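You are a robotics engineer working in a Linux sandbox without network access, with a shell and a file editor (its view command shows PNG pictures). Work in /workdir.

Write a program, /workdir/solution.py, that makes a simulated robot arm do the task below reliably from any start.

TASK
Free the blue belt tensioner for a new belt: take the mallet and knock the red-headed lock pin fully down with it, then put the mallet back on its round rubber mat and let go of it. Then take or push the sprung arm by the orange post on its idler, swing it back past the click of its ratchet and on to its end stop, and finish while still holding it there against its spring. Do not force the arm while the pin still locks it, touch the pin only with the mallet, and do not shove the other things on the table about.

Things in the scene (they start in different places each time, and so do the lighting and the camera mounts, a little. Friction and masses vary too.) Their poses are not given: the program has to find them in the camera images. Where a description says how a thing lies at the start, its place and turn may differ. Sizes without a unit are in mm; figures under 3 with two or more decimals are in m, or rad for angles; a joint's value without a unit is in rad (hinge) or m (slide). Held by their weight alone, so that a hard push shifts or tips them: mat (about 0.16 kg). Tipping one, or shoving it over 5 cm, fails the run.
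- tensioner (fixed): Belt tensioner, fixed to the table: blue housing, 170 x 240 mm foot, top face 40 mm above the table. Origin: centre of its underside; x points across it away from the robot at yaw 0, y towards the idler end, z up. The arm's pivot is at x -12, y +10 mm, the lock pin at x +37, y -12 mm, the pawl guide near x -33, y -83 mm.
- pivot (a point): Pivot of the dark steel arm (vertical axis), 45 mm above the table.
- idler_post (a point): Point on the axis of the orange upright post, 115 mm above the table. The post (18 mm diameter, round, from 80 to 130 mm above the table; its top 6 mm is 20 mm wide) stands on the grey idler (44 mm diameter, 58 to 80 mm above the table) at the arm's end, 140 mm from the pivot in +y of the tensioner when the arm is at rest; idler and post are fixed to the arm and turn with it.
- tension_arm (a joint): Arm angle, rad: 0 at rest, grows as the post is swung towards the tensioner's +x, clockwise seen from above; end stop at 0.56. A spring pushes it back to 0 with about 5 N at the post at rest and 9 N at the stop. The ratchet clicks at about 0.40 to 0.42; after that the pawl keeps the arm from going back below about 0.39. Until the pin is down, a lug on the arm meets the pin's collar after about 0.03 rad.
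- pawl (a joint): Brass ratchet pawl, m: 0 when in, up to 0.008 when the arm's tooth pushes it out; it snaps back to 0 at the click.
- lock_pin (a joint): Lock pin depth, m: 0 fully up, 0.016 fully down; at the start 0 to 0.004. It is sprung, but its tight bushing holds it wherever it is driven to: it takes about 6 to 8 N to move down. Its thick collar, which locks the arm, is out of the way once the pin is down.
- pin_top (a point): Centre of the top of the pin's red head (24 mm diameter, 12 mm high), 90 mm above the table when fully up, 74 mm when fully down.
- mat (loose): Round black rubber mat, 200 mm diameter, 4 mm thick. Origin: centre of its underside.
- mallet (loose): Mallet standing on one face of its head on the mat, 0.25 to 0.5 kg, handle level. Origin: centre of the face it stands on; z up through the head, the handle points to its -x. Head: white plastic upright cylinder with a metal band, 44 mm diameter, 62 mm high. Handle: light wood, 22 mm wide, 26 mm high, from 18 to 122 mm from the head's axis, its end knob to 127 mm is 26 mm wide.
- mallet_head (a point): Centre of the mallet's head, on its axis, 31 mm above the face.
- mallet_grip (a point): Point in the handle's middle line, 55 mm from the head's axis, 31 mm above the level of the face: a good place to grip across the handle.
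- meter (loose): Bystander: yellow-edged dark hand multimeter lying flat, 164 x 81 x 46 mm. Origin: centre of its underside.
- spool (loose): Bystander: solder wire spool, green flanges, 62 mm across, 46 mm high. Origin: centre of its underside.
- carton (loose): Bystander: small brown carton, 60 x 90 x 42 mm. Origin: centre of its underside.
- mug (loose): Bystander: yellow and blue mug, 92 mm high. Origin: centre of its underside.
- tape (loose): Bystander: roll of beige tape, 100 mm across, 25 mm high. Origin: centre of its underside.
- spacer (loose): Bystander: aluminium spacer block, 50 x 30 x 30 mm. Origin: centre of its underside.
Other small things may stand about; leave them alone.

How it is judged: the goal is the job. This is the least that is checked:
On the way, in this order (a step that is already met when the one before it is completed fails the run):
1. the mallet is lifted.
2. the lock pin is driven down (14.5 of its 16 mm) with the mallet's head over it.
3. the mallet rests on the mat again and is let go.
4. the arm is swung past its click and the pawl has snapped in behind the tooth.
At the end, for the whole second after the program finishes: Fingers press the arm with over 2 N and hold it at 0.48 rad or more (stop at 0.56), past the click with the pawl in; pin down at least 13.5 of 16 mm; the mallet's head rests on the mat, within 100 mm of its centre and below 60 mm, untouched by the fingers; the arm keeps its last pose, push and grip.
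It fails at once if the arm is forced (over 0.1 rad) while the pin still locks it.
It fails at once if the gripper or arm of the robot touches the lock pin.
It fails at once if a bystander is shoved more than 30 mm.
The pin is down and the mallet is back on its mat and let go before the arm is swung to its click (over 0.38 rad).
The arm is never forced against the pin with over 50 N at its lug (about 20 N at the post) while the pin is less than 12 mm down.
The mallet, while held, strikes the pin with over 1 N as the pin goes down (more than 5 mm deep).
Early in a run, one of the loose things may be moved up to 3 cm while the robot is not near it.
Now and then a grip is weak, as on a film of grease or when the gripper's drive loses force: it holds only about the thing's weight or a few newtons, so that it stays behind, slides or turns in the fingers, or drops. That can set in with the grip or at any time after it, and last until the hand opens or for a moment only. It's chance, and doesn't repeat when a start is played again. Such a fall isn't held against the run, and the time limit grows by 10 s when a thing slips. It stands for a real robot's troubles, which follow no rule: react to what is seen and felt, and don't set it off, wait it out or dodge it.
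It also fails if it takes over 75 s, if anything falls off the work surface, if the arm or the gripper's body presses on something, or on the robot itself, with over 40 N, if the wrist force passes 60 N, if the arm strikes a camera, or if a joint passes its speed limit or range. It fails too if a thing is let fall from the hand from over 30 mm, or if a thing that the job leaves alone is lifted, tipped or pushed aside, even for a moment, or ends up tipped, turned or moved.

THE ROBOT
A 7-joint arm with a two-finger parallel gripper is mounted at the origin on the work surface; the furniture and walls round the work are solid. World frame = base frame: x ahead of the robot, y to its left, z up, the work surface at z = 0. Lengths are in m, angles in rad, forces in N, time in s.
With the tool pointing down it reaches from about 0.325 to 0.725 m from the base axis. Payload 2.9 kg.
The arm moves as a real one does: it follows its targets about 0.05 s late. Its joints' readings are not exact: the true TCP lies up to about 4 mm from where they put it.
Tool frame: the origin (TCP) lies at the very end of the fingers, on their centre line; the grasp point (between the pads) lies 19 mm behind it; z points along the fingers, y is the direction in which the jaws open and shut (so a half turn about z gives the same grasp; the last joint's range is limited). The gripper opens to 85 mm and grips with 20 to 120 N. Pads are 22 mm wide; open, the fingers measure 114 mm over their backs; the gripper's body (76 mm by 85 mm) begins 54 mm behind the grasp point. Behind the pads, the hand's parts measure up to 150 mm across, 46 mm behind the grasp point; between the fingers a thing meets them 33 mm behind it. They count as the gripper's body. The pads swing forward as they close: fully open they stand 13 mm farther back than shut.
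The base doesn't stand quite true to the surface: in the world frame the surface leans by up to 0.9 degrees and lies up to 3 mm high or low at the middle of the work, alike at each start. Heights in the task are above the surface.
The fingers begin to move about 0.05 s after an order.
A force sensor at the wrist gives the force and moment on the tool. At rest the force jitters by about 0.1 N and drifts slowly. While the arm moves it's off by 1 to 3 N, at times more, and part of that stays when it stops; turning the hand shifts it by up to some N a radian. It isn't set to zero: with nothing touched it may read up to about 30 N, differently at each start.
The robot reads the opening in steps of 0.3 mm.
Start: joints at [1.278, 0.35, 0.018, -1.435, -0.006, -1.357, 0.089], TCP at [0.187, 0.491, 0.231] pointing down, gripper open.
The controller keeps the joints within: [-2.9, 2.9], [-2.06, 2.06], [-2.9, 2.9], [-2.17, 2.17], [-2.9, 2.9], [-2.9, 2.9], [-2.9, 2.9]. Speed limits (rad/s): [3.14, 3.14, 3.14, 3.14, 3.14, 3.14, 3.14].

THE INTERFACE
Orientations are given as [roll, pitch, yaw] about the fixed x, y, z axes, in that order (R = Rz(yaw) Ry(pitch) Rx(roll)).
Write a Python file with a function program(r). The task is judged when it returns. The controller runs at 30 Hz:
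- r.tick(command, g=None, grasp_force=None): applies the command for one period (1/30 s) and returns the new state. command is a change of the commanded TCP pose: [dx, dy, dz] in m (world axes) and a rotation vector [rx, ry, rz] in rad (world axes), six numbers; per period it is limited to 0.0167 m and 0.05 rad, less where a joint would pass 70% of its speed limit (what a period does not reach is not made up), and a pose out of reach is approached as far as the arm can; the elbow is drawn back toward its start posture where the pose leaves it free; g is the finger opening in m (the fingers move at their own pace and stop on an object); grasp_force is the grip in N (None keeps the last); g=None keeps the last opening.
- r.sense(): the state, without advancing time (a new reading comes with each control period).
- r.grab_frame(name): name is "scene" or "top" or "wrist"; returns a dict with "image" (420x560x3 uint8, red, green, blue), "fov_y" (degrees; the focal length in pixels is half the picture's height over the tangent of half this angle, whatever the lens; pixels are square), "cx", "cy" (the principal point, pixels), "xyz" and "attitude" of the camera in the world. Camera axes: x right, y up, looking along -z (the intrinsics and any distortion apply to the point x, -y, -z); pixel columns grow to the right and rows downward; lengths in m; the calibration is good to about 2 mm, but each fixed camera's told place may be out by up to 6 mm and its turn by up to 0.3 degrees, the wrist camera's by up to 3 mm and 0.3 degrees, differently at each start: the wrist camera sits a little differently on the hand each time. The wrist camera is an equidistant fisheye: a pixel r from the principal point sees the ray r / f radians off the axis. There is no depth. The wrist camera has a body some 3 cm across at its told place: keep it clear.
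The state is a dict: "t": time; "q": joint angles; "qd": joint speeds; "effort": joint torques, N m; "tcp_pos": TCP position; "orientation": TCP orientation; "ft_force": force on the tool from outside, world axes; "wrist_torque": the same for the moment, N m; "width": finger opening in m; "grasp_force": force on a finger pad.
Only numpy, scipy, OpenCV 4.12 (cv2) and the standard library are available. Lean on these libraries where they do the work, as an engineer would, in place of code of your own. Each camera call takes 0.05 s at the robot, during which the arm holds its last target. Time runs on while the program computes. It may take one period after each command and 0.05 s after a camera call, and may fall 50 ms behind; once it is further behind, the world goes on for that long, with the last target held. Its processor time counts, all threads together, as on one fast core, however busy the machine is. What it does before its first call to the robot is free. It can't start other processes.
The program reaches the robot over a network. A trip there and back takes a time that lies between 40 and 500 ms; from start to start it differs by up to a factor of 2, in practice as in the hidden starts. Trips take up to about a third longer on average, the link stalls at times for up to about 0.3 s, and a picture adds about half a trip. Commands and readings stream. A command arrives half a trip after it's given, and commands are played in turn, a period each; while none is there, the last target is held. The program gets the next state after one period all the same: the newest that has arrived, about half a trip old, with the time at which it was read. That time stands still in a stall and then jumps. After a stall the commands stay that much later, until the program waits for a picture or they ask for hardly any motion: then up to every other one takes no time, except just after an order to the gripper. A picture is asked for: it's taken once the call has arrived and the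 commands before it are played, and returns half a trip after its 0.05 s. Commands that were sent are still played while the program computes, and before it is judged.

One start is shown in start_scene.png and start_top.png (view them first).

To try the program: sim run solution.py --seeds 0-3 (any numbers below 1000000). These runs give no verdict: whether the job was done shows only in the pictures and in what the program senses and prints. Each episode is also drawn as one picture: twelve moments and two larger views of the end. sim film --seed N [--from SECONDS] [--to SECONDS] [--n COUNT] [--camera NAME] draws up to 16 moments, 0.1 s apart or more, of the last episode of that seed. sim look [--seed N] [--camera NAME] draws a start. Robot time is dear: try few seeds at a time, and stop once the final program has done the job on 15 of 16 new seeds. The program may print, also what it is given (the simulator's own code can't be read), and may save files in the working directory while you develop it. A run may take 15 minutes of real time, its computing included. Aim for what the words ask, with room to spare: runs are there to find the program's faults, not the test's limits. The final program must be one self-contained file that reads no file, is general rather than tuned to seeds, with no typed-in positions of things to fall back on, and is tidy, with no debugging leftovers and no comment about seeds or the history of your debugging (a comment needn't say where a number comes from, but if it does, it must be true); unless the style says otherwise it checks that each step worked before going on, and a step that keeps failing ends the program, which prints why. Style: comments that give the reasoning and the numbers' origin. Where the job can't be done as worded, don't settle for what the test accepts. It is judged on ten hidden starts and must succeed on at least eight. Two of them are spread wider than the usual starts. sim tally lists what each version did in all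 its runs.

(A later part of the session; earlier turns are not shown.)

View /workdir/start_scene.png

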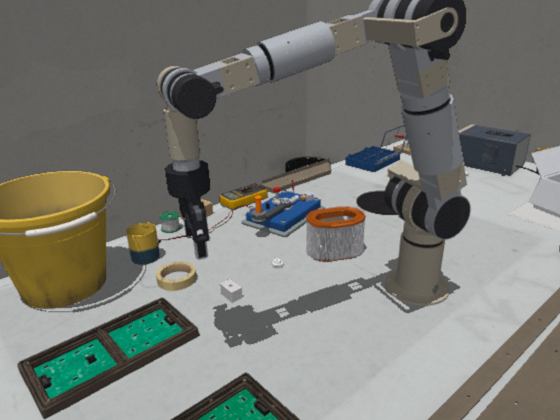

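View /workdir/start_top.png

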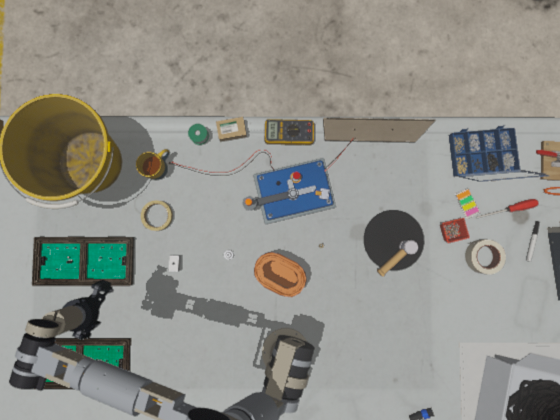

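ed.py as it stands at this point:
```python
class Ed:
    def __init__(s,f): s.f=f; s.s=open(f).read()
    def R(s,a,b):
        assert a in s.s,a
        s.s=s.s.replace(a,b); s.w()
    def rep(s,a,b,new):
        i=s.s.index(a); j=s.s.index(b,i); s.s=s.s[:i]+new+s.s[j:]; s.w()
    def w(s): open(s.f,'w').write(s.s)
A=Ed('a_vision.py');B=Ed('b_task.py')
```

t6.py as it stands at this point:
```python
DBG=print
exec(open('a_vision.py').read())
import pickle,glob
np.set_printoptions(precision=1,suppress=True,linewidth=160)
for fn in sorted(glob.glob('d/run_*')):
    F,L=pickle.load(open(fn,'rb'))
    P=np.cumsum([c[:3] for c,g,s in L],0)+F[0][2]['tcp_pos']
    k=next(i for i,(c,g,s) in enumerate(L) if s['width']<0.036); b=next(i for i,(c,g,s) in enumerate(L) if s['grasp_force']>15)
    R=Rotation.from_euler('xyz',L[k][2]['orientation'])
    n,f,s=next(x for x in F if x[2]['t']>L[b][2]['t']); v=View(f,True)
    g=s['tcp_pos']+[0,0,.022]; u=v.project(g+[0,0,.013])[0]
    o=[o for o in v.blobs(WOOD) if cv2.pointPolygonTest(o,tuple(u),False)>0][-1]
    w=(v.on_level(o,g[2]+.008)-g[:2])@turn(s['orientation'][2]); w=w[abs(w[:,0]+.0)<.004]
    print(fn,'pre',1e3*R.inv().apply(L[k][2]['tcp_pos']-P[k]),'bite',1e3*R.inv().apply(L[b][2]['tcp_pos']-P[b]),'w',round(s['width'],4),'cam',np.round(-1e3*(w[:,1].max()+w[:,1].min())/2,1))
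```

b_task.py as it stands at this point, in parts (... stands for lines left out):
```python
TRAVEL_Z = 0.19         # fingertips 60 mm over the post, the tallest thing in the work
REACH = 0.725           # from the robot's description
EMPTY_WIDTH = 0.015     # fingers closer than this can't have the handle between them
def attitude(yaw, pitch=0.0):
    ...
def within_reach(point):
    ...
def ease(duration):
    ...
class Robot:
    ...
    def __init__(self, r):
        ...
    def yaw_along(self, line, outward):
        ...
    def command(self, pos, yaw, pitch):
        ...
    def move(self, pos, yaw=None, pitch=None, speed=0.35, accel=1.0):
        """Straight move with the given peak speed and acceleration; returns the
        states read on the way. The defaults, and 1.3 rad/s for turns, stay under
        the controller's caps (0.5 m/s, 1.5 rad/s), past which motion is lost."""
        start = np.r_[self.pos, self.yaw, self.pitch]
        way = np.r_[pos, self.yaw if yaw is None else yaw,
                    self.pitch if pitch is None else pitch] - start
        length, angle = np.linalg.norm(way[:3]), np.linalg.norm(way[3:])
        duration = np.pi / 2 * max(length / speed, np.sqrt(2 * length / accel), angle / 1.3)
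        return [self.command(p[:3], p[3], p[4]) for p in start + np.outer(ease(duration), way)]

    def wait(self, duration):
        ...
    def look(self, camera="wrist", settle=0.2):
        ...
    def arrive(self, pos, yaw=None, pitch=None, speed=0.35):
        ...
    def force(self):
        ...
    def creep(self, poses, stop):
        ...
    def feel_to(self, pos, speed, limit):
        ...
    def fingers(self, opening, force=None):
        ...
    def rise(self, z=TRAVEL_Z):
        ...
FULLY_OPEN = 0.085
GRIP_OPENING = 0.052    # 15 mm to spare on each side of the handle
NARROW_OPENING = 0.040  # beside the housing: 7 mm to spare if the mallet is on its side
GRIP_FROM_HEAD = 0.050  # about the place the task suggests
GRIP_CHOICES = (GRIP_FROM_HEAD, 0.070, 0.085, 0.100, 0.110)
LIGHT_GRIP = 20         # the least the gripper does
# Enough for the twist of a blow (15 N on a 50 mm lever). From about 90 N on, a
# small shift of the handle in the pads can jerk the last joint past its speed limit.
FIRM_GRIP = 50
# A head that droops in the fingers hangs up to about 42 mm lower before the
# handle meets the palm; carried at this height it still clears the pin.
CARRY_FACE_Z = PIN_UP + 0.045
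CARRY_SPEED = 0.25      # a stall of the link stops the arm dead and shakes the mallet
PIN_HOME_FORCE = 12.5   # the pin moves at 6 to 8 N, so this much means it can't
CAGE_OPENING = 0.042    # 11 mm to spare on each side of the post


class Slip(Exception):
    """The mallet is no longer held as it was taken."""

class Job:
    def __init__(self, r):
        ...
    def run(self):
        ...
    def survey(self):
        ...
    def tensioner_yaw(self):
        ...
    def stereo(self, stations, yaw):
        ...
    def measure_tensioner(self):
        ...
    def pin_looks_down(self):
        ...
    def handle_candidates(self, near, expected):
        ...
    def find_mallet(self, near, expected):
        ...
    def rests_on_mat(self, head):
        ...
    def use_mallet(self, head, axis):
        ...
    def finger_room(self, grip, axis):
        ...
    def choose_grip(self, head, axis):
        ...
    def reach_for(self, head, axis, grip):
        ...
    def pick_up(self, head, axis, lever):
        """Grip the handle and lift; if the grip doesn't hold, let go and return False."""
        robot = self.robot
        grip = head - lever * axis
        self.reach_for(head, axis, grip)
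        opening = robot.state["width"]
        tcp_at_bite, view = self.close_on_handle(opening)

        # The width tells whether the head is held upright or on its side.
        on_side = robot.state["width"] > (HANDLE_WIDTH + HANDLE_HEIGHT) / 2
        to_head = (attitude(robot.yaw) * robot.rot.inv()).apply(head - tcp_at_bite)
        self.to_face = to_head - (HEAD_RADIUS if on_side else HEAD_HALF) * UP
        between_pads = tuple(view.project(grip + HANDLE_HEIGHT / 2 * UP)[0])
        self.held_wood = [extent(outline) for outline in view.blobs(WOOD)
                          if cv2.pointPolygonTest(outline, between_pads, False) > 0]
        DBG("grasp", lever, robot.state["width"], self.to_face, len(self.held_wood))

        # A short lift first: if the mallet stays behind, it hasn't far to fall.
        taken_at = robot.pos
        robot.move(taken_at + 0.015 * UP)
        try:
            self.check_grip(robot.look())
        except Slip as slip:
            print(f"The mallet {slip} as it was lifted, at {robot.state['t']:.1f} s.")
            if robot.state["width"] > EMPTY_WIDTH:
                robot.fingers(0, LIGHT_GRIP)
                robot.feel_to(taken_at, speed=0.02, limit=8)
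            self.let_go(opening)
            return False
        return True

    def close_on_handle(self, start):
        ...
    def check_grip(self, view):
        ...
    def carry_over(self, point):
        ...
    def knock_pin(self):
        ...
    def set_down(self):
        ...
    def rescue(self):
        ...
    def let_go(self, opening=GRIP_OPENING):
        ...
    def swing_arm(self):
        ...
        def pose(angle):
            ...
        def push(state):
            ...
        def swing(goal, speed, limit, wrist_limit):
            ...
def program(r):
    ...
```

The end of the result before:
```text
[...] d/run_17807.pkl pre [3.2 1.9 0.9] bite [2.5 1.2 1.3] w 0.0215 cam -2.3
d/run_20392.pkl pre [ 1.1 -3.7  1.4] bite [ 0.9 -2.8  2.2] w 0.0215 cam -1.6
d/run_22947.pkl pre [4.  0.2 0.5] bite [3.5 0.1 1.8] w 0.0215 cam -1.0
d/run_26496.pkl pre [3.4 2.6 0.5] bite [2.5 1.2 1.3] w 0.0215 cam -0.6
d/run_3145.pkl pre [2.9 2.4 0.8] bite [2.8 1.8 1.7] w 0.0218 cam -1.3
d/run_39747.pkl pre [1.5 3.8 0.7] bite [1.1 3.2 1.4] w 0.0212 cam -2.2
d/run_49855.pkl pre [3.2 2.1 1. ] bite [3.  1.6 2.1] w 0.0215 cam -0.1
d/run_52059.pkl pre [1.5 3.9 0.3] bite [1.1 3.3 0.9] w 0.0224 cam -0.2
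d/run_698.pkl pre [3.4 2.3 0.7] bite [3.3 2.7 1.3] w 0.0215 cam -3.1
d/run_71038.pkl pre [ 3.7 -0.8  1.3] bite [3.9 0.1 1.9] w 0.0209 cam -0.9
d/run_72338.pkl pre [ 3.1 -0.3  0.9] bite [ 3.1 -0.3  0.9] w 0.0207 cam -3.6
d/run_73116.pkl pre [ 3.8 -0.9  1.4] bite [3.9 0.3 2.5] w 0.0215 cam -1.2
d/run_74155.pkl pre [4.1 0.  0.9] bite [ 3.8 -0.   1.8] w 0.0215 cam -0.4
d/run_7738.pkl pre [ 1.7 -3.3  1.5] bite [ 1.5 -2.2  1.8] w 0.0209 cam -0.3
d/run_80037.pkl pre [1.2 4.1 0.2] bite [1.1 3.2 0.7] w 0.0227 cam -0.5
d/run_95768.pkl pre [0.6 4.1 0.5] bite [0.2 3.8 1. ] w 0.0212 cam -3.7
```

```bash
cd /workdir; python3 - <<'E'
from ed import *
B.R('''        opening = robot.state["width"]
''','''        # Joint friction leaves the hand some 4 mm off after going down. Uncorrected,
        # one pad would turn the handle and the grip would close askew.
        robot.look(settle=0.1)
        robot.move(robot.pos + at_height(robot.pos - robot.state["tcp_pos"], 0).clip(-0.005, 0.005))
        opening = robot.state["width"]
''')
B.R("PIN_HOME_FORCE = 12.5 ","PIN_HOME_FORCE = 11.5 ")
B.R("FIRM_GRIP = 50","FIRM_GRIP = 45")
B.R("1.3 rad/s for","1.2 rad/s for");B.R("angle / 1.3","angle / 1.2")
E
cat > mk.sh <<'E'
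cat a_vision.py b_task.py | grep -v 'DBG(' > solution.py
cat a_vision.py b_task.py harness.py > dev.py
E
sh mk.sh; sim run dev.py --seeds 6,11 | grep -v hyp; python3 t6.py | grep -E '52059|80037'; sed -n '225,$p' solution.py; awk 'length>100{print FILENAME": "FNR}' solution.py
```

```text
seed 6: ran (43.99 s)
  peaks (forces smoothed over 0.04 s; joint_speed as a share of its limit): {'wrist_N': 21.93, 'joint_speed': 0.53}
  printed:
    tens 3.8917 [0.5776 0.1153 0.0952] [0.5124 0.2728 0.1345] 0.4666 0.6458 0.0012 rel 0.0393
    mallet 7.225 (array([ 0.5775, -0.1974,  0.0428]), array([0.7134, 0.7008, 0.    ]))
    room {0.05: 0, 0.07: 0, 0.085: 0, 0.1: 0, 0.11: 0}
    grasp 0.05 0.0215 [ 0.036   0.0348 -0.0091] 4
    grip 12.1083 0.0215 44.1846 0.0097
    grip 15.4917 0.0215 44.3652 0.1481
    grip 16.3167 0.0215 44.3311 0.1481
    blow 0.008 0.0074 6.2166
    grip 17.3917 0.0215 45.1962 0.0511
    blow 0.019 0.0153 12.3944
    grip 18.775 0.0215 46.1422 0.1067
    grip 21.7917 0.0215 45.0408 0.1743
    grip 23.0167 0.0215 44.9974 0.0
    down -0.0009
    mallet 28.1667 (array([ 0.5662, -0.1765,  0.043 ]), array([0.7042, 0.71  , 0.    ]))
    tens 31.5833 [0.5776 0.1151 0.0791] [0.5125 0.2729 0.1343] 0.4352 0.6902 0.0014 rel 0.0552
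    spring 40.4167 8.2581
    stop 0.594 0.5701 15.1754 [17.251   4.1947 -7.8966]
    Done: holding the arm on its stop, at 0.57 rad with 15 N.
    d/run_52059.pkl
seed 11: ran (44.84 s)
  peaks (forces smoothed over 0.04 s; joint_speed as a share of its limit): {'wrist_N': 16.64, 'joint_speed': 0.6}
  printed:
    tens 4.3417 [0.5771 0.0427 0.0901] [0.5887 0.2134 0.129 ] 0.7328 0.8205 0.0019 rel 0.039
    mallet 7.725 (array([ 0.4667, -0.209 ,  0.0405]), array([0.6668, 0.7453, 0.    ]))
    room {0.05: 0, 0.07: 0, 0.085: 0, 0.1: 0, 0.11: 0}
    grasp 0.05 0.0215 [ 0.0335  0.0363 -0.009 ] 4
    grip 12.6333 0.0215 44.027 0.1481
    grip 15.75 0.0215 45.779 0.3274
    grip 16.6 0.0215 45.7478 0.3553
    blow 0.008 0.0072 5.2601
    grip 17.5417 0.0215 46.6182 0.3343
    blow 0.019 0.0135 20.8223
    grip 19.1917 0.0215 49.0778 0.8024
    grip 21.8417 0.0215 45.8011 0.1449
    grip 23.1083 0.0215 45.7444 0.1793
    down -0.0008
    mallet 28.2833 (array([ 0.4367, -0.1641,  0.0406]), array([0.6588, 0.7523, 0.    ]))
    tens 31.7167 [0.5769 0.0423 0.0769] [0.5887 0.2131 0.1296] 0.7816 0.8127 0.002 rel 0.0527
    spring 40.6833 8.2432
    stop 0.63 0.5794 12.9735 [14.2067 -7.0698 -5.0976]
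    Done: holding the arm on its stop, at 0.58 rad with 13 N.
    d/run_80037.pkl
seed 6 drawn, picture: /workdir/pics/film_22_6.png
seed 11 drawn, picture: /workdir/pics/film_22_11.png
2 run
d/run_52059.pkl pre [1.5 3.7 0.7] bite [ 1.4  3.6 -0.1] w 0.0215 cam -0.2
d/run_80037.pkl pre [1.3 3.6 0.8] bite [1.7 3.3 0.1] w 0.0215 cam -0.6
    disc in a light ring, on a map of the table made from the picture."""
    cell = 0.004
    radius = MAT_RADIUS / cell
    rim = int(radius) + 4
    steps = cell * np.arange(-int(span / cell) - rim, int(span / cell) + rim + 1)
    x, y = np.meshgrid(near[0] + steps, near[1] + steps)
    pixels = view.project(np.c_[x.ravel(), y.ravel(), np.full(x.size, MAT_TOP)])
    table = cv2.remap(view.image.max(2), np.float32(pixels).reshape(*x.shape, 2), None,
                      cv2.INTER_LINEAR, borderMode=cv2.BORDER_REPLICATE)
    # Opening with a disc wider than the mallet's head wipes the mallet off the mat.
    table = cv2.morphologyEx(table, cv2.MORPH_OPEN,
                             cv2.getStructuringElement(cv2.MORPH_ELLIPSE, (15, 15)))
    ring = np.uint8(np.hypot(*np.mgrid[-rim:rim + 1, -rim:rim + 1]) > radius)
    match = cv2.matchTemplate(table, ring, cv2.TM_CCOEFF_NORMED)
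    _, score, _, (col, row) = cv2.minMaxLoc(match)
    return np.array([x[0, col + rim], y[row + rim, 0]]) if score > 0.7 else None


def spot_handles(view, near):
    """Middle and direction of each wooden patch of the handle's size, nearest first."""
    prints = [view.footprint(outline, MAT_TOP + HEAD_HALF) for outline in view.blobs(WOOD)]
    found = []
    for centre, length, width, along in prints:
        # 105 x 26 mm show from straight above; slope and height change that a lot.
        if (0.07 < length < 0.15 and 0.015 < width < 0.055 and length > 2.2 * width
                and all(np.linalg.norm(centre - other) > 0.02 for other, _ in found)):
            found.append((centre, along))
    return sorted(found, key=lambda f: np.linalg.norm(f[0] - near[:2]))


def fit_mallet(views, middle, along):
    """Centre of the head and unit vector from the handle to the head, or None.

    The wood fixes the handle's line, at any height and slope, as a mallet that has
    fallen may lie anyhow. It is tried with the head at either end, upright and on
    its side; the head's own outline must then show in the pictures."""
    found = []
    for yaw in (along, along + np.pi):
        for roll in (0, np.pi / 2):
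            def place(pose, shape=HANDLE_SHAPE):
                attitude = Rotation.from_euler("xyz", [roll, pose[3], pose[4]])
                return pose[:3] + attitude.apply(shape + [HANDLE_MIDDLE, 0, 0])

            guess = np.r_[middle, MAT_TOP + HEAD_HALF, 0, yaw]
            pose, misfit = fit_shape(views, WOOD, place, guess)
            edges = np.mean([view.edge_share(place(pose, HEAD_SHAPE)) for view in views])
            if roll == 0 and abs(pose[3]) < 0.06:   # level, as far as the fit can tell
                pose[3] = 0
            head = place(pose, np.zeros(3))
            if misfit < 2.5 and edges > 0.45:
                found.append((edges - 0.3 * misfit, head, (head - pose[:3]) / HANDLE_MIDDLE))
    return max(found, key=lambda f: f[0])[1:] if found else None


# ---- Moving -------------------------------------------------------------------
TRAVEL_Z = 0.19         # fingertips 60 mm over the post, the tallest thing in the work
REACH = 0.725           # from the robot's description
EMPTY_WIDTH = 0.015     # fingers closer than this can't have the handle between them


def attitude(yaw, pitch=0.0):
    """The hand pointing down, its x axis along yaw and dipped by pitch."""
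    return Rotation.from_euler("xyz", [np.pi, pitch, yaw])


def within_reach(point):
    """Drawn in towards the base if need be: high up, the arm reaches less far."""
    return point[:2] * min(1, (REACH - 0.05) / np.linalg.norm(point[:2]))


def ease(duration):
    """Share of a move done after each period; starts and ends at rest."""
    n = max(int(np.ceil(duration * RATE)), 2)
    return (1 - np.cos(np.pi * np.arange(1, n + 1) / n)) / 2


class Robot:
    """Keeps the commanded pose, since the controller takes only changes to it."""

    def __init__(self, r):
        self.r = r
        self.state = r.sense()
        self.pos = np.array(self.state["tcp_pos"])
        self.rot = Rotation.from_euler("xyz", self.state["orientation"])
        _, self.pitch, self.yaw = self.state["orientation"]
        self.last_held_at = self.pos    # where to start looking for a dropped thing

    def yaw_along(self, line, outward):
        """One of the two yaws along a line. The last joint is mid-range when the hand's
        x axis points outward from the base; within 1.9 rad of that, the nearer wins."""
        nearer = self.yaw + wrap(line - self.yaw, np.pi)
        return nearer if abs(nearer - outward) < 1.9 else outward + wrap(line - outward, np.pi)

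    def command(self, pos, yaw, pitch):
        rot = attitude(yaw, pitch)
        self.state = self.r.tick(np.r_[pos - self.pos, (rot * self.rot.inv()).as_rotvec()])
        self.pos, self.rot, self.yaw, self.pitch = np.array(pos), rot, yaw, pitch
        if self.state["grasp_force"] > 5 and self.state["width"] > EMPTY_WIDTH:
            self.last_held_at = np.array(self.state["tcp_pos"])
        return self.state

    def move(self, pos, yaw=None, pitch=None, speed=0.35, accel=1.0):
        """Straight move with the given peak speed and acceleration; returns the
        states read on the way. The defaults, and 1.2 rad/s for turns, stay under
        the controller's caps (0.5 m/s, 1.5 rad/s), past which motion is lost."""
        start = np.r_[self.pos, self.yaw, self.pitch]
        way = np.r_[pos, self.yaw if yaw is None else yaw,
                    self.pitch if pitch is None else pitch] - start
        length, angle = np.linalg.norm(way[:3]), np.linalg.norm(way[3:])
        duration = np.pi / 2 * max(length / speed, np.sqrt(2 * length / accel), angle / 1.2)
        return [self.command(p[:3], p[3], p[4]) for p in start + np.outer(ease(duration), way)]

    def wait(self, duration):
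        return [self.command(self.pos, self.yaw, self.pitch) for _ in range(round(duration * RATE))]

    def look(self, camera="wrist", settle=0.2):
        """A picture is taken only once all earlier commands have been played, so
        this also brings the readings up to date, whatever the network's delay."""
        self.wait(settle)
        frame = self.r.grab_frame(camera)
        self.wait(1 / RATE)
        return View(frame, fisheye=camera == "wrist")

    def arrive(self, pos, yaw=None, pitch=None, speed=0.35):
        """Move through free air, make up for motion that the controller dropped,
        and return the wrist picture from there."""
        for _ in range(2):
            self.move(pos, yaw, pitch, speed)
            yaw, pitch = self.yaw, self.pitch
            view = self.look()
            rot = Rotation.from_euler("xyz", self.state["orientation"])
            # Just after a move the arm still sways by a few millimetres.
            if (np.linalg.norm(self.state["tcp_pos"] - self.pos) < 0.007
                    and (rot * self.rot.inv()).magnitude() < 0.03):
                break
            view = self.look(settle=0.4)
            self.pos = np.array(self.state["tcp_pos"])
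            self.rot = Rotation.from_euler("xyz", self.state["orientation"])
            self.pitch = self.state["orientation"][1]
            self.yaw += wrap(self.state["orientation"][2] - self.yaw)
        return view

    def force(self):
        """Wrist force at rest, averaged against the jitter."""
        return np.mean([state["ft_force"] for state in self.wait(0.1)], axis=0)

    def creep(self, poses, stop):
        """Command one pose a period until stop(state) holds; says whether it did.
        While the link stalls nothing is felt, so the hand does not go on either."""
        stale = 0
        for pose in poses:
            while True:
                before = self.state["t"]
                self.command(*pose)
                stale = stale + 1 if self.state["t"] == before else 0
                if stale < 2:
                    break
            if stop(self.state):
                return True
        return False

    def feel_to(self, pos, speed, limit):
        """Go down to pos unless something pushes up with limit N first; says whether
        it did. News of a touch comes some 0.3 s late and the arm is about 4 N/mm
        stiff, so each 10 mm/s adds about 12 N; that overrun is then taken back."""
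        free = self.force()
        periods = max(int(np.linalg.norm(pos - self.pos) / speed * RATE), 2)
        path = [(p, self.yaw, self.pitch) for p in np.linspace(self.pos, pos, periods)]
        touched = self.creep(path, lambda state: state["ft_force"][2] - free[2] > limit)
        if touched:
            self.move(at_height(self.pos, self.state["tcp_pos"][2] - 0.001), accel=2.0)
        return touched

    def fingers(self, opening, force=None):
        self.state = self.r.tick(np.zeros(6), g=opening, grasp_force=force)
        return self.state

    def rise(self, z=TRAVEL_Z):
        self.move(at_height(within_reach(self.pos), max(self.pos[2], z)))


# ---- The job ------------------------------------------------------------------
FULLY_OPEN = 0.085
GRIP_OPENING = 0.052    # 15 mm to spare on each side of the handle
NARROW_OPENING = 0.040  # beside the housing: 7 mm to spare if the mallet is on its side
GRIP_FROM_HEAD = 0.050  # about the place the task suggests
GRIP_CHOICES = (GRIP_FROM_HEAD, 0.070, 0.085, 0.100, 0.110)
LIGHT_GRIP = 20         # the least the gripper does
# Enough for the twist of a blow (15 N on a 50 mm lever). From about 90 N on, a
# small shift of the handle in the pads can jerk the last joint past its speed limit.
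FIRM_GRIP = 45
# A head that droops in the fingers hangs up to about 42 mm lower before the
# handle meets the palm; carried at this height it still clears the pin.
CARRY_FACE_Z = PIN_UP + 0.045
CARRY_SPEED = 0.25      # a stall of the link stops the arm dead and shakes the mallet
PIN_HOME_FORCE = 11.5   # the pin moves at 6 to 8 N, so this much means it can't
CAGE_OPENING = 0.042    # 11 mm to spare on each side of the post


class Slip(Exception):
    """The mallet is no longer held as it was taken."""


class Job:
    def __init__(self, r):
        self.robot = Robot(r)
        self.parking = self.robot.pos, self.robot.yaw   # out of the top camera's way
        self.pin = self.post = None     # centres of their tops
        self.mat = None                 # its centre
        self.mat_z = None               # its top, as the wrist camera measures heights
        self.pin_is_down = False
        self.to_face = None             # from the TCP to the underside of the held head
        self.held_wood = []             # the held handle's extents in the wrist picture

    def run(self):
        top = self.survey()
        self.measure_tensioner()
        head, axis = self.find_mallet(self.mat, spot_handles(top, self.mat))
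        self.mat_z = head[2] - HEAD_HALF
        # Each round ends with a look at what it achieved; the next does what is left.
        for _ in range(4):
            head, axis = self.find_mallet(*self.use_mallet(head, axis))
            if self.pin_is_down and self.rests_on_mat(head):
                if self.pin_looks_down() and self.swing_arm():
                    return
                print("The pin still stands in the way.")
                self.pin_is_down = False
        raise Failure("the mallet would not go back on its mat" if self.pin_is_down
                      else "the pin is not down after four goes with the mallet")

    # -- Finding things --

    def survey(self):
        """Rough places of tensioner and mat; returns the top picture."""
        for _ in range(3):
            top = self.robot.look("top", settle=0)
            tensioner, self.mat = spot_tensioner(top), spot_mat(top, (0, 0), REACH)
            if tensioner is not None and self.mat is not None:
                self.pin, self.post = tensioner
                return top
        raise Failure("the top camera does not show both the tensioner and the mat")

    def tensioner_yaw(self):
        return wrap(bearing(self.post - self.pin) - bearing(POST_XY - PIN_XY))

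    def stereo(self, stations, yaw):
        """Wrist pictures from travel height over each station, the nearer first."""
        robot = self.robot
        robot.fingers(FULLY_OPEN)       # they hide less that way
        stations = sorted(map(within_reach, stations),
                          key=lambda s: np.linalg.norm(s - robot.pos[:2]))
        return [robot.arrive(at_height(s, TRAVEL_Z), yaw, 0) for s in stations]

    def measure_tensioner(self):
        """Triangulate pin and post from a picture over each."""
< truncated lines 307-349 >
...], self.mat, 0.05)
                    self.mat = self.mat if mat is None else mat
                return mallet
        raise Failure("the mallet can't be found")

    def rests_on_mat(self, head):
        return (np.linalg.norm(head[:2] - self.mat) < MAT_RADIUS - HEAD_RADIUS
                and head[2] < self.mat_z + HEAD_HALF + 0.012)

    # -- The mallet --

    def use_mallet(self, head, axis):
        """Take it, knock the pin down if that is still to do, and put it on the mat.
        Returns where to look for it afterwards, as find_mallet takes it."""
        robot = self.robot
        lever = self.choose_grip(head, axis)
        if not self.pick_up(head, axis, lever):
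            return head, [((head - HANDLE_MIDDLE * axis)[:2], bearing(axis))]
        try:
            # Held far out it would twist under a blow: it goes by way of the mat.
            if not self.pin_is_down and lever == GRIP_FROM_HEAD:
                self.knock_pin()
            self.carry_over(self.mat + self.to_face[:2] / 2)
            self.set_down()
        except Slip as slip:
            print(f"The mallet {slip} at {robot.state['t']:.1f} s.")
            if not self.rescue():
                robot.rise()
                return robot.last_held_at, []
        middle = robot.pos[:2] + self.to_face[:2] * (1 - HANDLE_MIDDLE / lever)
        self.let_go()
        return middle, [(middle, bearing(axis))]

    def finger_room(self, grip, axis):
        """Gaps from the open fingers at a grip to the pin or post, and to the housing."""
        # Seen from above they are 22 mm wide and 15 mm thick.
        x, y = np.meshgrid([-0.011, 0, 0.011], np.linspace(-1, 1, 9) * (GRIP_OPENING / 2 + 0.015))
        fingers = grip[:2] + np.c_[x.ravel(), y.ravel()] @ turn(bearing(axis)).T
        to_pin = min(np.linalg.norm(fingers - top[:2], axis=1).min()
                     for top in (self.pin, self.post)) - PIN_RADIUS
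        local = (fingers - self.pin[:2]) @ turn(self.tensioner_yaw()) + PIN_XY
        return to_pin, (np.abs(local) - FOOT_HALF).max(axis=1).min()

    def choose_grip(self, head, axis):
        """How far from the head to grip: never within 12 mm of the pin, and clear of
        the housing if that can be had. Only a fallen mallet needs the later choices."""
        room = {}
        for lever in GRIP_CHOICES:
            grip = head - lever * axis
            to_pin, to_housing = self.finger_room(grip, axis)
            if to_pin > 0.012:
                above_housing = grip[2] > HOUSING_TOP + 0.008
                # The walls stand about 10 mm inside the edge of the low foot.
                room[lever] = 0 if above_housing else min(to_housing + 0.010, 0)
        if not room:
            raise Failure("the mallet lies too close to the pin to be taken without touching it")
        return max(room, key=room.get)

    def reach_for(self, head, axis, grip):
        """Bring the open fingers down on either side of the handle."""
        robot = self.robot
        yaw = robot.yaw_along(bearing(axis), bearing(grip + self.pin))  # must suit both places
        standing = self.rests_on_mat(head) and grip[2] > self.mat_z + HEAD_HALF - 0.006
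        to_housing = self.finger_room(grip, axis)[1]
        cramped = to_housing < 0 and grip[2] < HOUSING_TOP + 0.008
        # A fallen mallet may slope, and rest on something right under its handle:
        # the hand leans with it, as far as the elbow's range allows near the base,
        # and reaches no lower than the handle does.
        slope = -np.arcsin(axis[2]) * np.cos(yaw - bearing(axis))
        pitch = 0.0 if standing else np.clip(slope, -0.4, 0.4)
        forward = attitude(yaw, pitch).apply(UP)
        # The fit puts the rounded handle about 3 mm too high.
        tcp = grip + (PAD_DEPTH + 0.003 if standing else HANDLE_WIDTH / 2) * forward
        if cramped:     # the finger on the housing's side hugs the handle
            across = turn(yaw)[:, 1]
            tcp[:2] += 0.003 * across * np.sign(across @ (grip - self.pin)[:2])

        robot.fingers(NARROW_OPENING if cramped else GRIP_OPENING, LIGHT_GRIP)
        if standing and not cramped:
            robot.arrive(tcp + 0.065 * UP, yaw, 0)      # tips just over the head's top
            robot.move(tcp, speed=0.15)
            return
        # Anywhere else the way down is felt: from above the handle or, within the
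        # hand's width of the tensioner, from above its arm, idler and pawl guide.
        clear = max(0.035, 0.085 - tcp[2]) if to_housing < 0.035 else 0.045
        robot.move(at_height(within_reach(tcp - clear * forward), robot.pos[2]), yaw, pitch)
        robot.arrive(tcp - clear * forward)
        robot.feel_to(tcp, speed=0.02, limit=8)

    def pick_up(self, head, axis, lever):
        """Grip the handle and lift; if the grip doesn't hold, let go and return False."""
        robot = self.robot
        grip = head - lever * axis
        self.reach_for(head, axis, grip)
        # Joint friction leaves the hand some 4 mm off after going down. Uncorrected,
        # one pad would turn the handle and the grip would close askew.
        robot.look(settle=0.1)
        robot.move(robot.pos + at_height(robot.pos - robot.state["tcp_pos"], 0).clip(-0.005, 0.005))
        opening = robot.state["width"]
        tcp_at_bite, view = self.close_on_handle(opening)

        # The width tells whether the head is held upright or on its side.
        on_side = robot.state["width"] > (HANDLE_WIDTH + HANDLE_HEIGHT) / 2
        to_head = (attitude(robot.yaw) * robot.rot.inv()).apply(head - tcp_at_bite)
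        self.to_face = to_head - (HEAD_RADIUS if on_side else HEAD_HALF) * UP
        between_pads = tuple(view.project(grip + HANDLE_HEIGHT / 2 * UP)[0])
        self.held_wood = [extent(outline) for outline in view.blobs(WOOD)
                          if cv2.pointPolygonTest(outline, between_pads, False) > 0]

        # A short lift first: if the mallet stays behind, it hasn't far to fall.
        taken_at = robot.pos
        robot.move(taken_at + 0.015 * UP)
        try:
            self.check_grip(robot.look())
        except Slip as slip:
            print(f"The mallet {slip} as it was lifted, at {robot.state['t']:.1f} s.")
            if robot.state["width"] > EMPTY_WIDTH:
                robot.fingers(0, LIGHT_GRIP)
                robot.feel_to(taken_at, speed=0.02, limit=8)
            self.let_go(opening)
            return False
        return True

    def close_on_handle(self, start):
        """Pads that slam shut jerk the light last joint, so they meet the handle
        slowly and softly, and only then squeeze. Returns where the TCP was when they
        took hold (the arm is still settling then) and the picture afterwards."""
        robot = self.robot
        openings = np.r_[np.linspace(start, 0.034, 8), np.linspace(0.033, 0.015, 16),
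                         np.linspace(0.012, 0, 5)]
        states = [robot.fingers(opening, LIGHT_GRIP) for opening in openings]
        states += [robot.fingers(0, force) for force in np.linspace(LIGHT_GRIP, FIRM_GRIP, 7)]
        view = robot.look(settle=0.1)
        bite = next((s for s in states if s["grasp_force"] > 0.75 * LIGHT_GRIP), robot.state)
        return bite["tcp_pos"], view

    def check_grip(self, view):
        """Hand and camera move as one, so a well held handle stands still in the
        picture. A mean shift of 4 pixels is a turn of roughly 5 to 10 degrees."""
        state = self.robot.state
        if state["width"] < EMPTY_WIDTH:
            raise Slip("left the fingers")
        if state["grasp_force"] < FIRM_GRIP / 3:
            raise Slip("came loose")
        shift = min((np.abs(extent(outline) - held).mean() for outline in view.blobs(WOOD)
                     for held in self.held_wood), default=np.inf)
        if shift > 4:
            raise Slip("shifted in the fingers")

    def carry_over(self, point):
        """Bring the mallet's head over a point, at carrying height. The hand keeps
        its yaw, and so the force sensor keeps its offset."""
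        robot = self.robot
        robot.rise(CARRY_FACE_Z - self.to_face[2])
        over = at_height(point[:2] - self.to_face[:2], robot.pos[2])
        self.check_grip(robot.arrive(over, pitch=0, speed=CARRY_SPEED))

    def knock_pin(self):
        """Strike until the pin is home. Over the network no blow can be stopped by
        feel, so each has a set depth and the force at its end is read: the first goes
        half way, the second the pin's whole travel, then 3 mm more each time, which
        the give of the arm turns into some 10 N once the pin has bottomed."""
        robot = self.robot
        self.carry_over(self.pin)
        touch = self.pin - self.to_face
        travel = np.clip(self.pin[2] - (self.post[2] - POST_TOP + PIN_DOWN), 0, PIN_UP - PIN_DOWN)
        robot.move(touch + 0.018 * UP)
        self.check_grip(robot.look())
        free = robot.force()
        for depth in np.r_[travel / 2, travel + np.arange(0.003, 0.016, 0.003)]:
            robot.move(touch - depth * UP)
            view = robot.look(settle=0.15)
            push = robot.force()[2] - free[2]
            self.check_grip(view)
            if push > PIN_HOME_FORCE and depth > travel:
                self.pin_is_down = True
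                return
            robot.move(touch + (0.024 - depth) * UP, accel=0.6)
        print("The mallet went well past the pin's travel and met no stop.")

    def set_down(self):
        """Lower the well held mallet until the mat takes its weight."""
        robot = self.robot
        resting = at_height(robot.pos, self.mat_z - self.to_face[2])
        robot.move(resting + 0.005 * UP, speed=0.25)
        self.check_grip(robot.look())
        if not robot.feel_to(resting - 0.012 * UP, speed=0.008, limit=2.5):
            raise Slip("did not meet the mat")

    def rescue(self):
        """Lay a mallet that hangs askew on the mat; False if it has fallen out."""
        robot = self.robot
        target = self.mat + self.to_face[:2] / 2
        far = np.linalg.norm((robot.pos + self.to_face)[:2] - target) > 0.02
        resting_z = self.mat_z - self.to_face[2]
        if far and robot.state["width"] > EMPTY_WIDTH:
            # At worst it hangs by its knob, and must not be dragged over the pin.
            robot.rise(PIN_UP + MALLET_LENGTH + 0.01)
            if robot.state["width"] > EMPTY_WIDTH:
                robot.move(at_height(target - self.to_face[:2], robot.pos[2]),
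                           pitch=0, speed=CARRY_SPEED)
                robot.arrive(at_height(robot.pos, self.mat_z + MALLET_LENGTH + 0.005))
        if robot.state["width"] < EMPTY_WIDTH:
            return False
        # How low it hangs is not known. Once it touches, a light grip lets it
        # pivot back level as the hand goes on down.
        if robot.feel_to(at_height(robot.pos, resting_z), speed=0.028, limit=5):
            robot.fingers(0, LIGHT_GRIP)
            robot.look()
            robot.feel_to(at_height(robot.pos, resting_z), speed=0.016, limit=8)
        return True

    def let_go(self, opening=GRIP_OPENING):
        """Open the fingers, see that they did, and go up clear of the mallet."""
        robot = self.robot
        for force in np.linspace(max(robot.state["grasp_force"], LIGHT_GRIP), LIGHT_GRIP, 5):
            robot.fingers(0, force)
        for _ in range(4):
            robot.fingers(opening)
            robot.look(settle=0.35)
            if robot.state["width"] > opening - 0.005:
                return robot.rise(TRAVEL_Z - 0.04)
        raise Failure("the fingers do not open")

    # -- The tensioner's arm --

    def swing_arm(self):
        """Push the arm to its end stop and stay there; False if it is still locked.

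        The fingers stand on either side of the post, the rear pad pushes, and the
        hand turns with the arm. As the post can slide along the pad, an error in the
        pivot's place builds up no more force than friction does."""
        robot = self.robot
        yaw = self.tensioner_yaw()
        pivot = self.post[:2] - turn(yaw) @ [0, ARM_LENGTH]
        z = self.post[2] - 0.025        # the post's lip at mid pad, tips 25 mm over the idler
        lead = CAGE_OPENING / 2 - POST_LIP_RADIUS
        hand = robot.yaw_along(yaw + np.pi / 2 - END_STOP / 2, bearing(self.post)) + END_STOP / 2

        def pose(angle):
            return at_height(pivot + turn(yaw - angle) @ [lead, ARM_LENGTH], z), hand - angle, 0

        def push(state):
            """The grip reading is the mean of both pads, and only one is loaded. Unlike
            the wrist force it does not shift as the hand turns."""
            return 2 * state["grasp_force"]

        def swing(goal, speed, limit, wrist_limit):
            """Turn towards goal at speed (rad/s); says whether resistance stopped it."""
            angles = np.r_[np.arange(hand - robot.yaw, goal, speed / RATE), goal]
            return robot.creep(map(pose, angles), lambda state: push(state) > limit
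                               or np.linalg.norm(state["ft_force"] - free) > wrist_limit)

        robot.fingers(CAGE_OPENING, FIRM_GRIP)
        robot.arrive(self.post + 0.025 * UP, hand, 0)
        robot.move(at_height(self.post, z), speed=0.1)
        robot.look()
        free = robot.force()

        # Slowly past the place where the lug would meet the pin (0.03 rad). The
        # spring alone gives about 5 N here, and 20 N would be forcing it.
        robot.move(*pose(0), speed=0.04)
        if swing(0.10, speed=0.05, limit=10, wrist_limit=17):
            robot.move(at_height(self.post, z), hand, accel=2.0)
            robot.rise()
            return False
        # Briskly over the click, to just short of the stop.
        if swing(END_STOP - 0.05, speed=0.25, limit=25, wrist_limit=35):
            raise Failure("the tensioner's arm jams before its end stop")
        robot.look()
        spring = push(robot.state)
        if spring < 3:
            raise Failure("the finger has lost the post")

        # The stop is found by feel, since the robot gives a few millimetres under the
        # spring. A few newtons more than the spring's, at rest, keep the arm on it.
        for extra in (3, 4, 5):
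            swing(END_STOP + 0.15, speed=0.06, limit=spring + extra, wrist_limit=35)
            robot.look(settle=0.3)
            force = push(robot.state)
            angle = wrap(yaw + bearing([lead, ARM_LENGTH])
                         - bearing(robot.state["tcp_pos"][:2] - pivot))
            if force > spring + 2 and angle > END_STOP - 0.05:
                print(f"Done: holding the arm on its stop, at {angle:.2f} rad with {force:.0f} N.")
                return True
        raise Failure("the end stop of the tensioner's arm can't be felt")


def program(r):
    try:
        Job(r).run()
    except Failure as failure:
        print(f"Stopped: {failure}.")
solution.py: 518
```

```bash
cd /workdir; python3 - <<'E'
from ed import *
B.R("# Joint friction leaves the hand some 4 mm off after going down. Uncorrected,","# Going down leaves the hand some 4 mm off its target. Uncorrected,")
B.R("stops the arm dead and shakes the mallet","can stop the arm dead and shake the mallet")
B.R('''acceleration; returns the
        states read on the way. The defaults, and 1.2 rad/s for turns, stay under
        the controller's caps (0.5 m/s, 1.5 rad/s), past which motion is lost."""''','''acceleration. The defaults,
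        and 1.2 rad/s for turns, stay under the controller's caps (0.5 m/s and
        1.5 rad/s), past which motion is lost."""''')
B.R("        return [self.command(p[:3], p[3], p[4]) for p in start + np.outer(ease(duration), way)]","        for pose in start + np.outer(ease(duration), way):\n            self.command(pose[:3], pose[3], pose[4])")
B.R("            views = self.stereo([middle + turn(yaw) @ [-0.025, side] for side in (-0.05, 0.05)], yaw)","            views = self.stereo([middle + turn(yaw) @ [-0.025, side]\n                                 for side in (-0.05, 0.05)], yaw)")
B.R("            self.carry_over(self.mat + self","            # With the head just past the centre, the handle lies over the mat too.\n            self.carry_over(self.mat + self")
B.R("the second the pin's whole travel, then 3 mm more each time, which\n        the give of the arm turns into some 10 N once the pin has bottomed.","the second 3 mm past the pin's travel, each later one 3 mm more,\n        which the give of the arm turns into under 10 N more on a bottomed pin.")
A.R("attitude = Rotation.from_euler(\"xyz\", [roll","turned = Rotation.from_euler(\"xyz\", [roll");A.R("attitude.apply(shape","turned.apply(shape")
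E
sh mk.sh; python3 -m pyflakes solution.py 2>&1 | head; grep -n -i -E 'dbg|seed' solution.py; sim run solution.py --seeds 100-107
```

```text
seed 100: ran (43.67 s)
  peaks (forces smoothed over 0.04 s; joint_speed as a share of its limit): {'wrist_N': 17.55, 'joint_speed': 0.56}
  printed:
    Done: holding the arm on its stop, at 0.58 rad with 15 N.
seed 101: ran (46.38 s)
  peaks (forces smoothed over 0.04 s; joint_speed as a share of its limit): {'wrist_N': 16.49, 'joint_speed': 0.38}
  printed:
    Done: holding the arm on its stop, at 0.58 rad with 14 N.
seed 102: ran (51.36 s)
  peaks (forces smoothed over 0.04 s; joint_speed as a share of its limit): {'wrist_N': 21.92, 'joint_speed': 0.38}
  printed:
    Done: holding the arm on its stop, at 0.57 rad with 18 N.
seed 103: ran (42.88 s)
  peaks (forces smoothed over 0.04 s; joint_speed as a share of its limit): {'wrist_N': 20.6, 'joint_speed': 0.38}
  printed:
    Done: holding the arm on its stop, at 0.57 rad with 16 N.
seed 104: ran (41.6 s)
  peaks (forces smoothed over 0.04 s; joint_speed as a share of its limit): {'wrist_N': 18.84, 'joint_speed': 0.37}
  printed:
    Done: holding the arm on its stop, at 0.58 rad with 14 N.
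seed 105: ran (47.39 s)
  peaks (forces smoothed over 0.04 s; joint_speed as a share of its limit): {'wrist_N': 20.84, 'joint_speed': 0.37}
  printed:
    Done: holding the arm on its stop, at 0.56 rad with 15 N.
seed 106: ran (50.38 s, 0.05 s of it while the program computed)
  peaks (forces smoothed over 0.04 s; joint_speed as a share of its limit): {'wrist_N': 18.58, 'joint_speed': 0.38}
  printed:
    Done: holding the arm on its stop, at 0.57 rad with 15 N.
seed 107: ran (45.86 s)
  peaks (forces smoothed over 0.04 s; joint_speed as a share of its limit): {'wrist_N': 20.48, 'joint_speed': 0.55}
  printed:
    Done: holding the arm on its stop, at 0.57 rad with 15 N.
seed 100 drawn, picture: /workdir/pics/film_30_100.png
seed 101 drawn, picture: /workdir/pics/film_30_101.png
seed 102 drawn, picture: /workdir/pics/film_30_102.png
seed 103 drawn, picture: /workdir/pics/film_30_103.png
seed 104 drawn, picture: /workdir/pics/film_30_104.png
seed 105 drawn, picture: /workdir/pics/film_30_105.png
seed 106 drawn, picture: /workdir/pics/film_30_106.png
seed 107 drawn, picture: /workdir/pics/film_30_107.png
8 run
```

```bash
cd /workdir; sim run solution.py --seeds 108-115 | grep -v drawn; python3 -c "
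import cv2,numpy as np,glob
ims=[cv2.resize(cv2.imread(glob.glob(f'pics/film_*_{s}.png')[0])[800:970,770:1080],None,fx=1.5,fy=1.5,interpolation=cv2.INTER_CUBIC) for s in range(100,116)]
cv2.imwrite('m.png',np.vstack([np.hstack(ims[i:i+4]) for i in range(0,16,4)]))"
```

View /workdir/m.png

```text
seed 108: ran (45.71 s)
  peaks (forces smoothed over 0.04 s; joint_speed as a share of its limit): {'wrist_N': 15.56, 'joint_speed': 0.38}
  printed:
    Done: holding the arm on its stop, at 0.58 rad with 13 N.
seed 109: ran (44.87 s)
  peaks (forces smoothed over 0.04 s; joint_speed as a share of its limit): {'wrist_N': 22.65, 'joint_speed': 0.5}
  printed:
    Done: holding the arm on its stop, at 0.55 rad with 17 N.
seed 110: ran (46.79 s)
  peaks (forces smoothed over 0.04 s; joint_speed as a share of its limit): {'wrist_N': 21.07, 'joint_speed': 0.62}
  printed:
    Done: holding the arm on its stop, at 0.58 rad with 17 N.
seed 111: ran (48.63 s)
  peaks (forces smoothed over 0.04 s; joint_speed as a share of its limit): {'wrist_N': 18.17, 'joint_speed': 0.49}
  printed:
    Done: holding the arm on its stop, at 0.57 rad with 15 N.
seed 112: ran (49.03 s, 0.05 s of it while the program computed)
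  peaks (forces smoothed over 0.04 s; joint_speed as a share of its limit): {'wrist_N': 19.68, 'joint_speed': 0.39}
  printed:
    Done: holding the arm on its stop, at 0.56 rad with 14 N.
seed 113: ran (50.13 s)
  peaks (forces smoothed over 0.04 s; joint_speed as a share of its limit): {'wrist_N': 20.37, 'joint_speed': 0.37}
  printed:
    Done: holding the arm on its stop, at 0.55 rad with 16 N.
seed 114: ran (42.87 s)
  peaks (forces smoothed over 0.04 s; joint_speed as a share of its limit): {'wrist_N': 19.14, 'joint_speed': 0.37}
  printed:
    Done: holding the arm on its stop, at 0.58 rad with 15 N.
seed 115: ran (42.91 s)
  peaks (forces smoothed over 0.04 s; joint_speed as a share of its limit): {'wrist_N': 19.33, 'joint_speed': 0.57}
  printed:
    Done: holding the arm on its stop, at 0.56 rad with 16 N.
8 run
```

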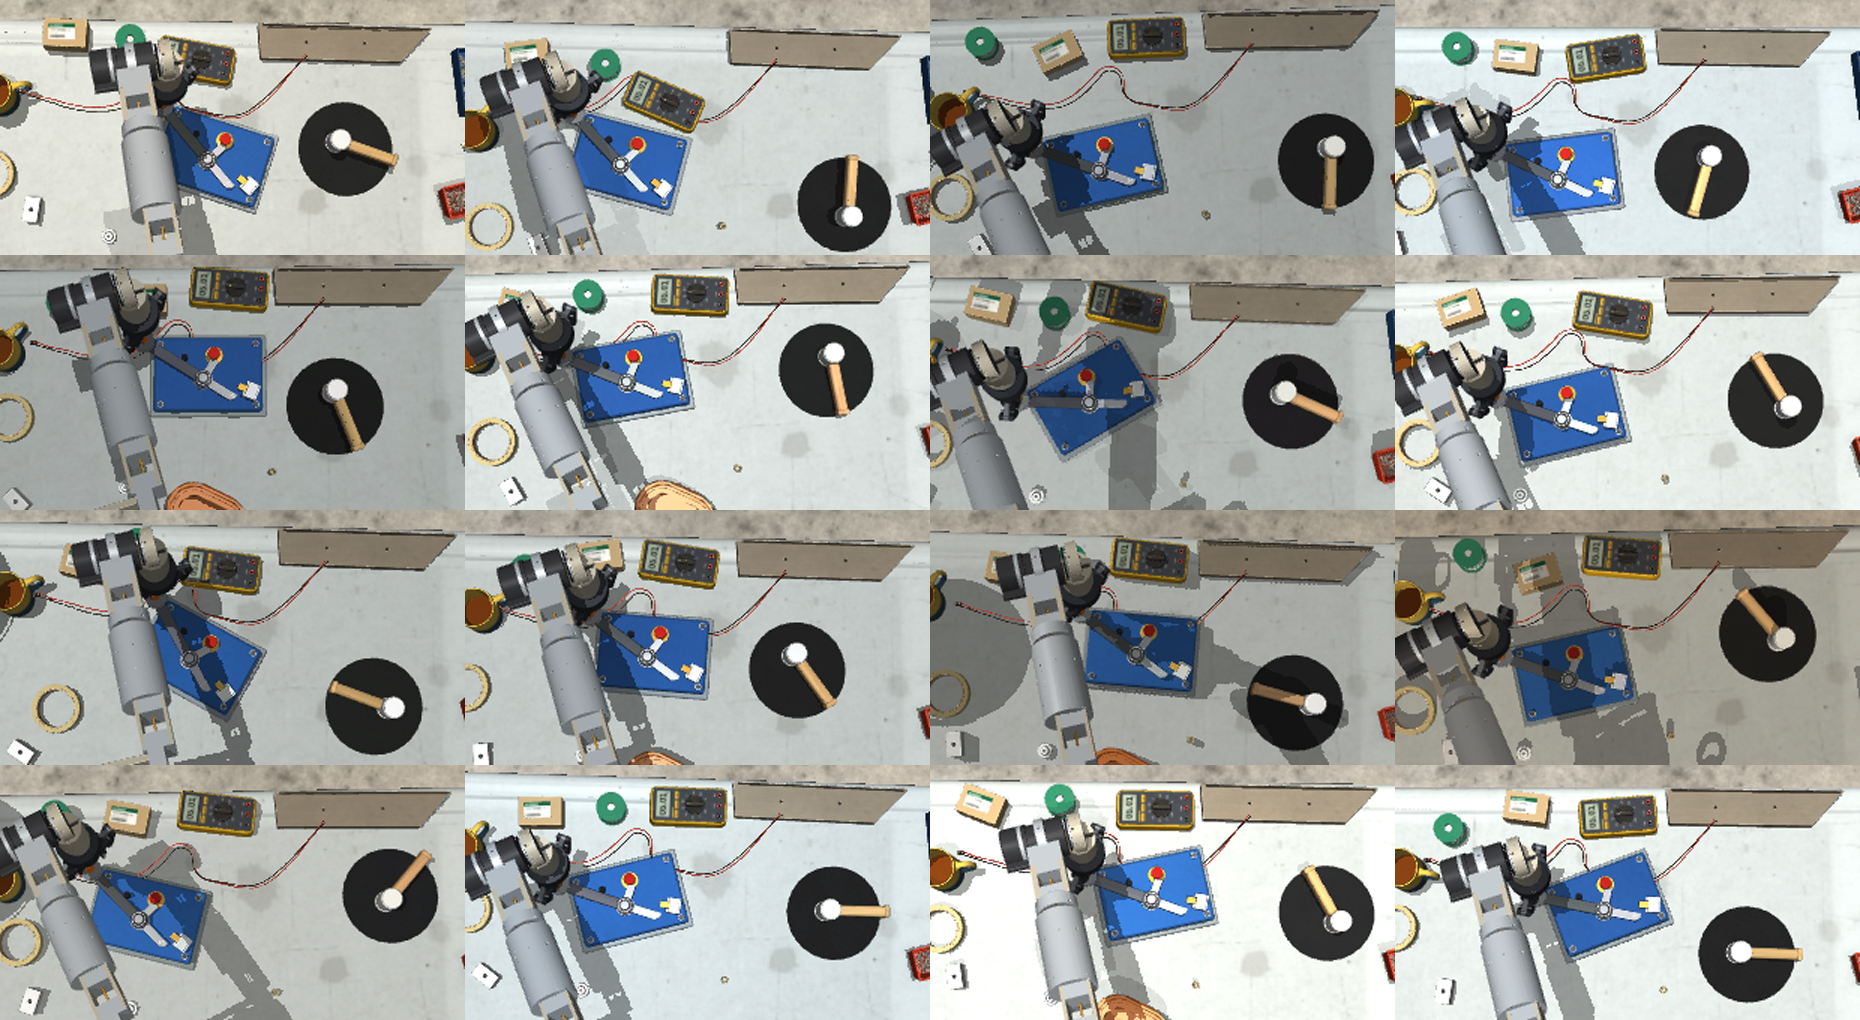

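```bash
cd /workdir; sim tally | tail -30; mkdir -p dev_files; mv a_vision.py b_task.py harness.py inject.py inj.sh mk.sh ed.py dev.py devi.py probe.py show.py t?.py v.py m.png d dev_files/; rm -rf __pycache__; ls; wc -l solution.py; grep -n -E 'open\(|pickle|DBG' solution.py
```

```text
versions 1-4: 10 runs
version 5, devi.py: 1 runs, on seeds 3; peak wrist force 43 N, highest fall 52 mm, largest shift of a thing to be left alone 0 mm
version 6, devi.py: 1 runs, on seeds 4; peak wrist force 16 N, highest fall 85 mm, largest shift of a thing to be left alone 0 mm
version 7, devi.py: 1 runs, on seeds 5; peak wrist force 21 N, highest fall 35 mm, largest shift of a thing to be left alone 6 mm
version 8, devi.py: 1 runs, on seeds 6; peak wrist force 21 N, highest fall 0 mm, largest shift of a thing to be left alone 0 mm
version 9, devi.py: 1 runs, on seeds 7; peak wrist force 18 N, highest fall 34 mm, largest shift of a thing to be left alone 70 mm
version 10, devi.py: 1 runs, on seeds 9; peak wrist force 21 N, highest fall 4 mm, largest shift of a thing to be left alone 0 mm
version 11, devi.py: 1 runs, on seeds 10; peak wrist force 22 N, highest fall 10 mm, largest shift of a thing to be left alone 0 mm
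version 12, devi.py: 1 runs, on seeds 11; peak wrist force 61 N, highest fall 68 mm, largest shift of a thing to be left alone 0 mm
version 13, devi.py: 1 runs, on seeds 11; peak wrist force 17 N, highest fall 93 mm, largest shift of a thing to be left alone 0 mm
version 14, devi.py: 1 runs, on seeds 12; peak wrist force 19 N, highest fall 101 mm, largest shift of a thing to be left alone 0 mm
version 15, dev.py: 2 runs, on seeds 6,11; peak wrist force 22 N, highest fall 0 mm, largest shift of a thing to be left alone 0 mm
version 16, solution.py as it stands: 16 runs, on seeds 100-115; peak wrist force 23 N, highest fall 0 mm, largest shift of a thing to be left alone 0 mm
dev_files
pics
solution.py
start_scene.png
start_top.png
817 solution.py
```

```bash
cd /workdir; p=$(sim film --seed 7 --from 12.6 --to 34 --n 16 --camera scene | sed 's/picture: //'); cp $p pics/chk.png
```

View /workdir/pics/chk.png

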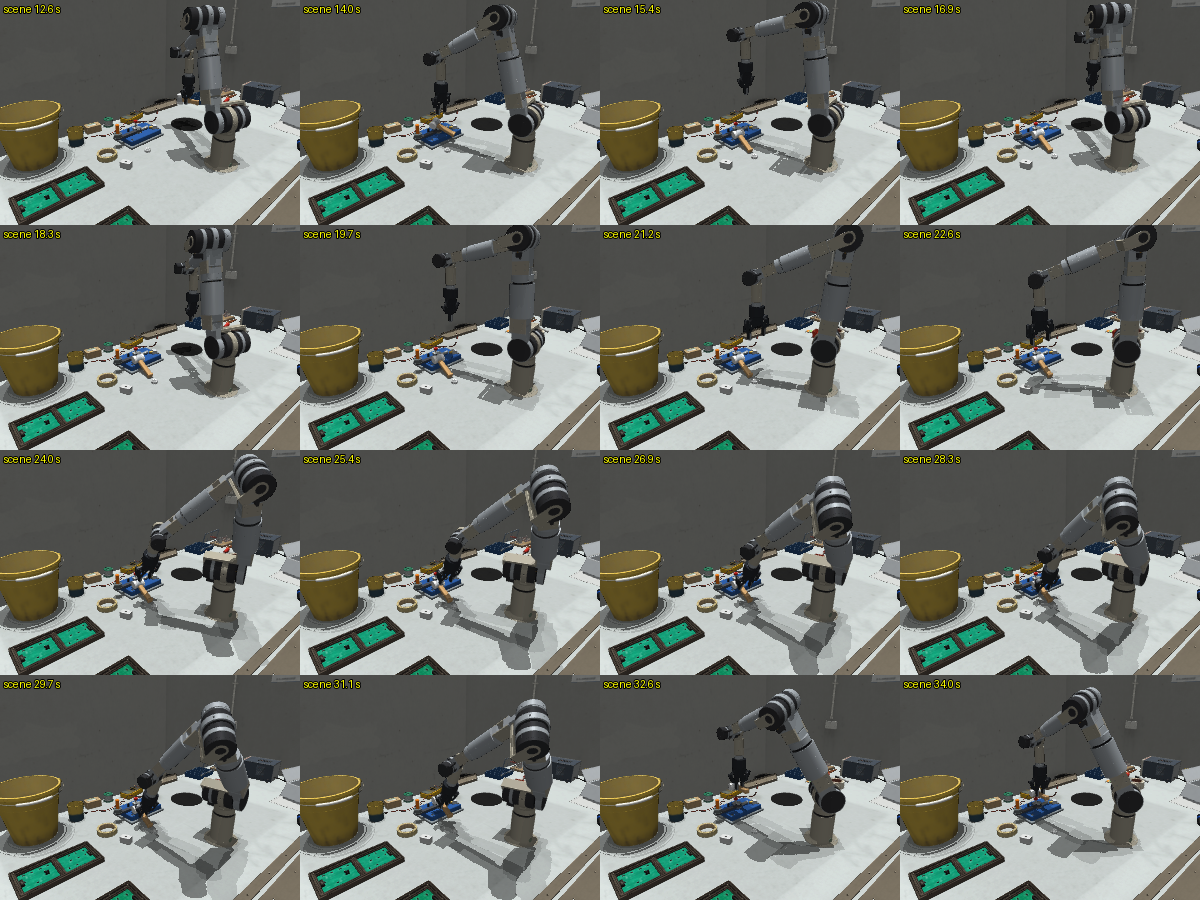

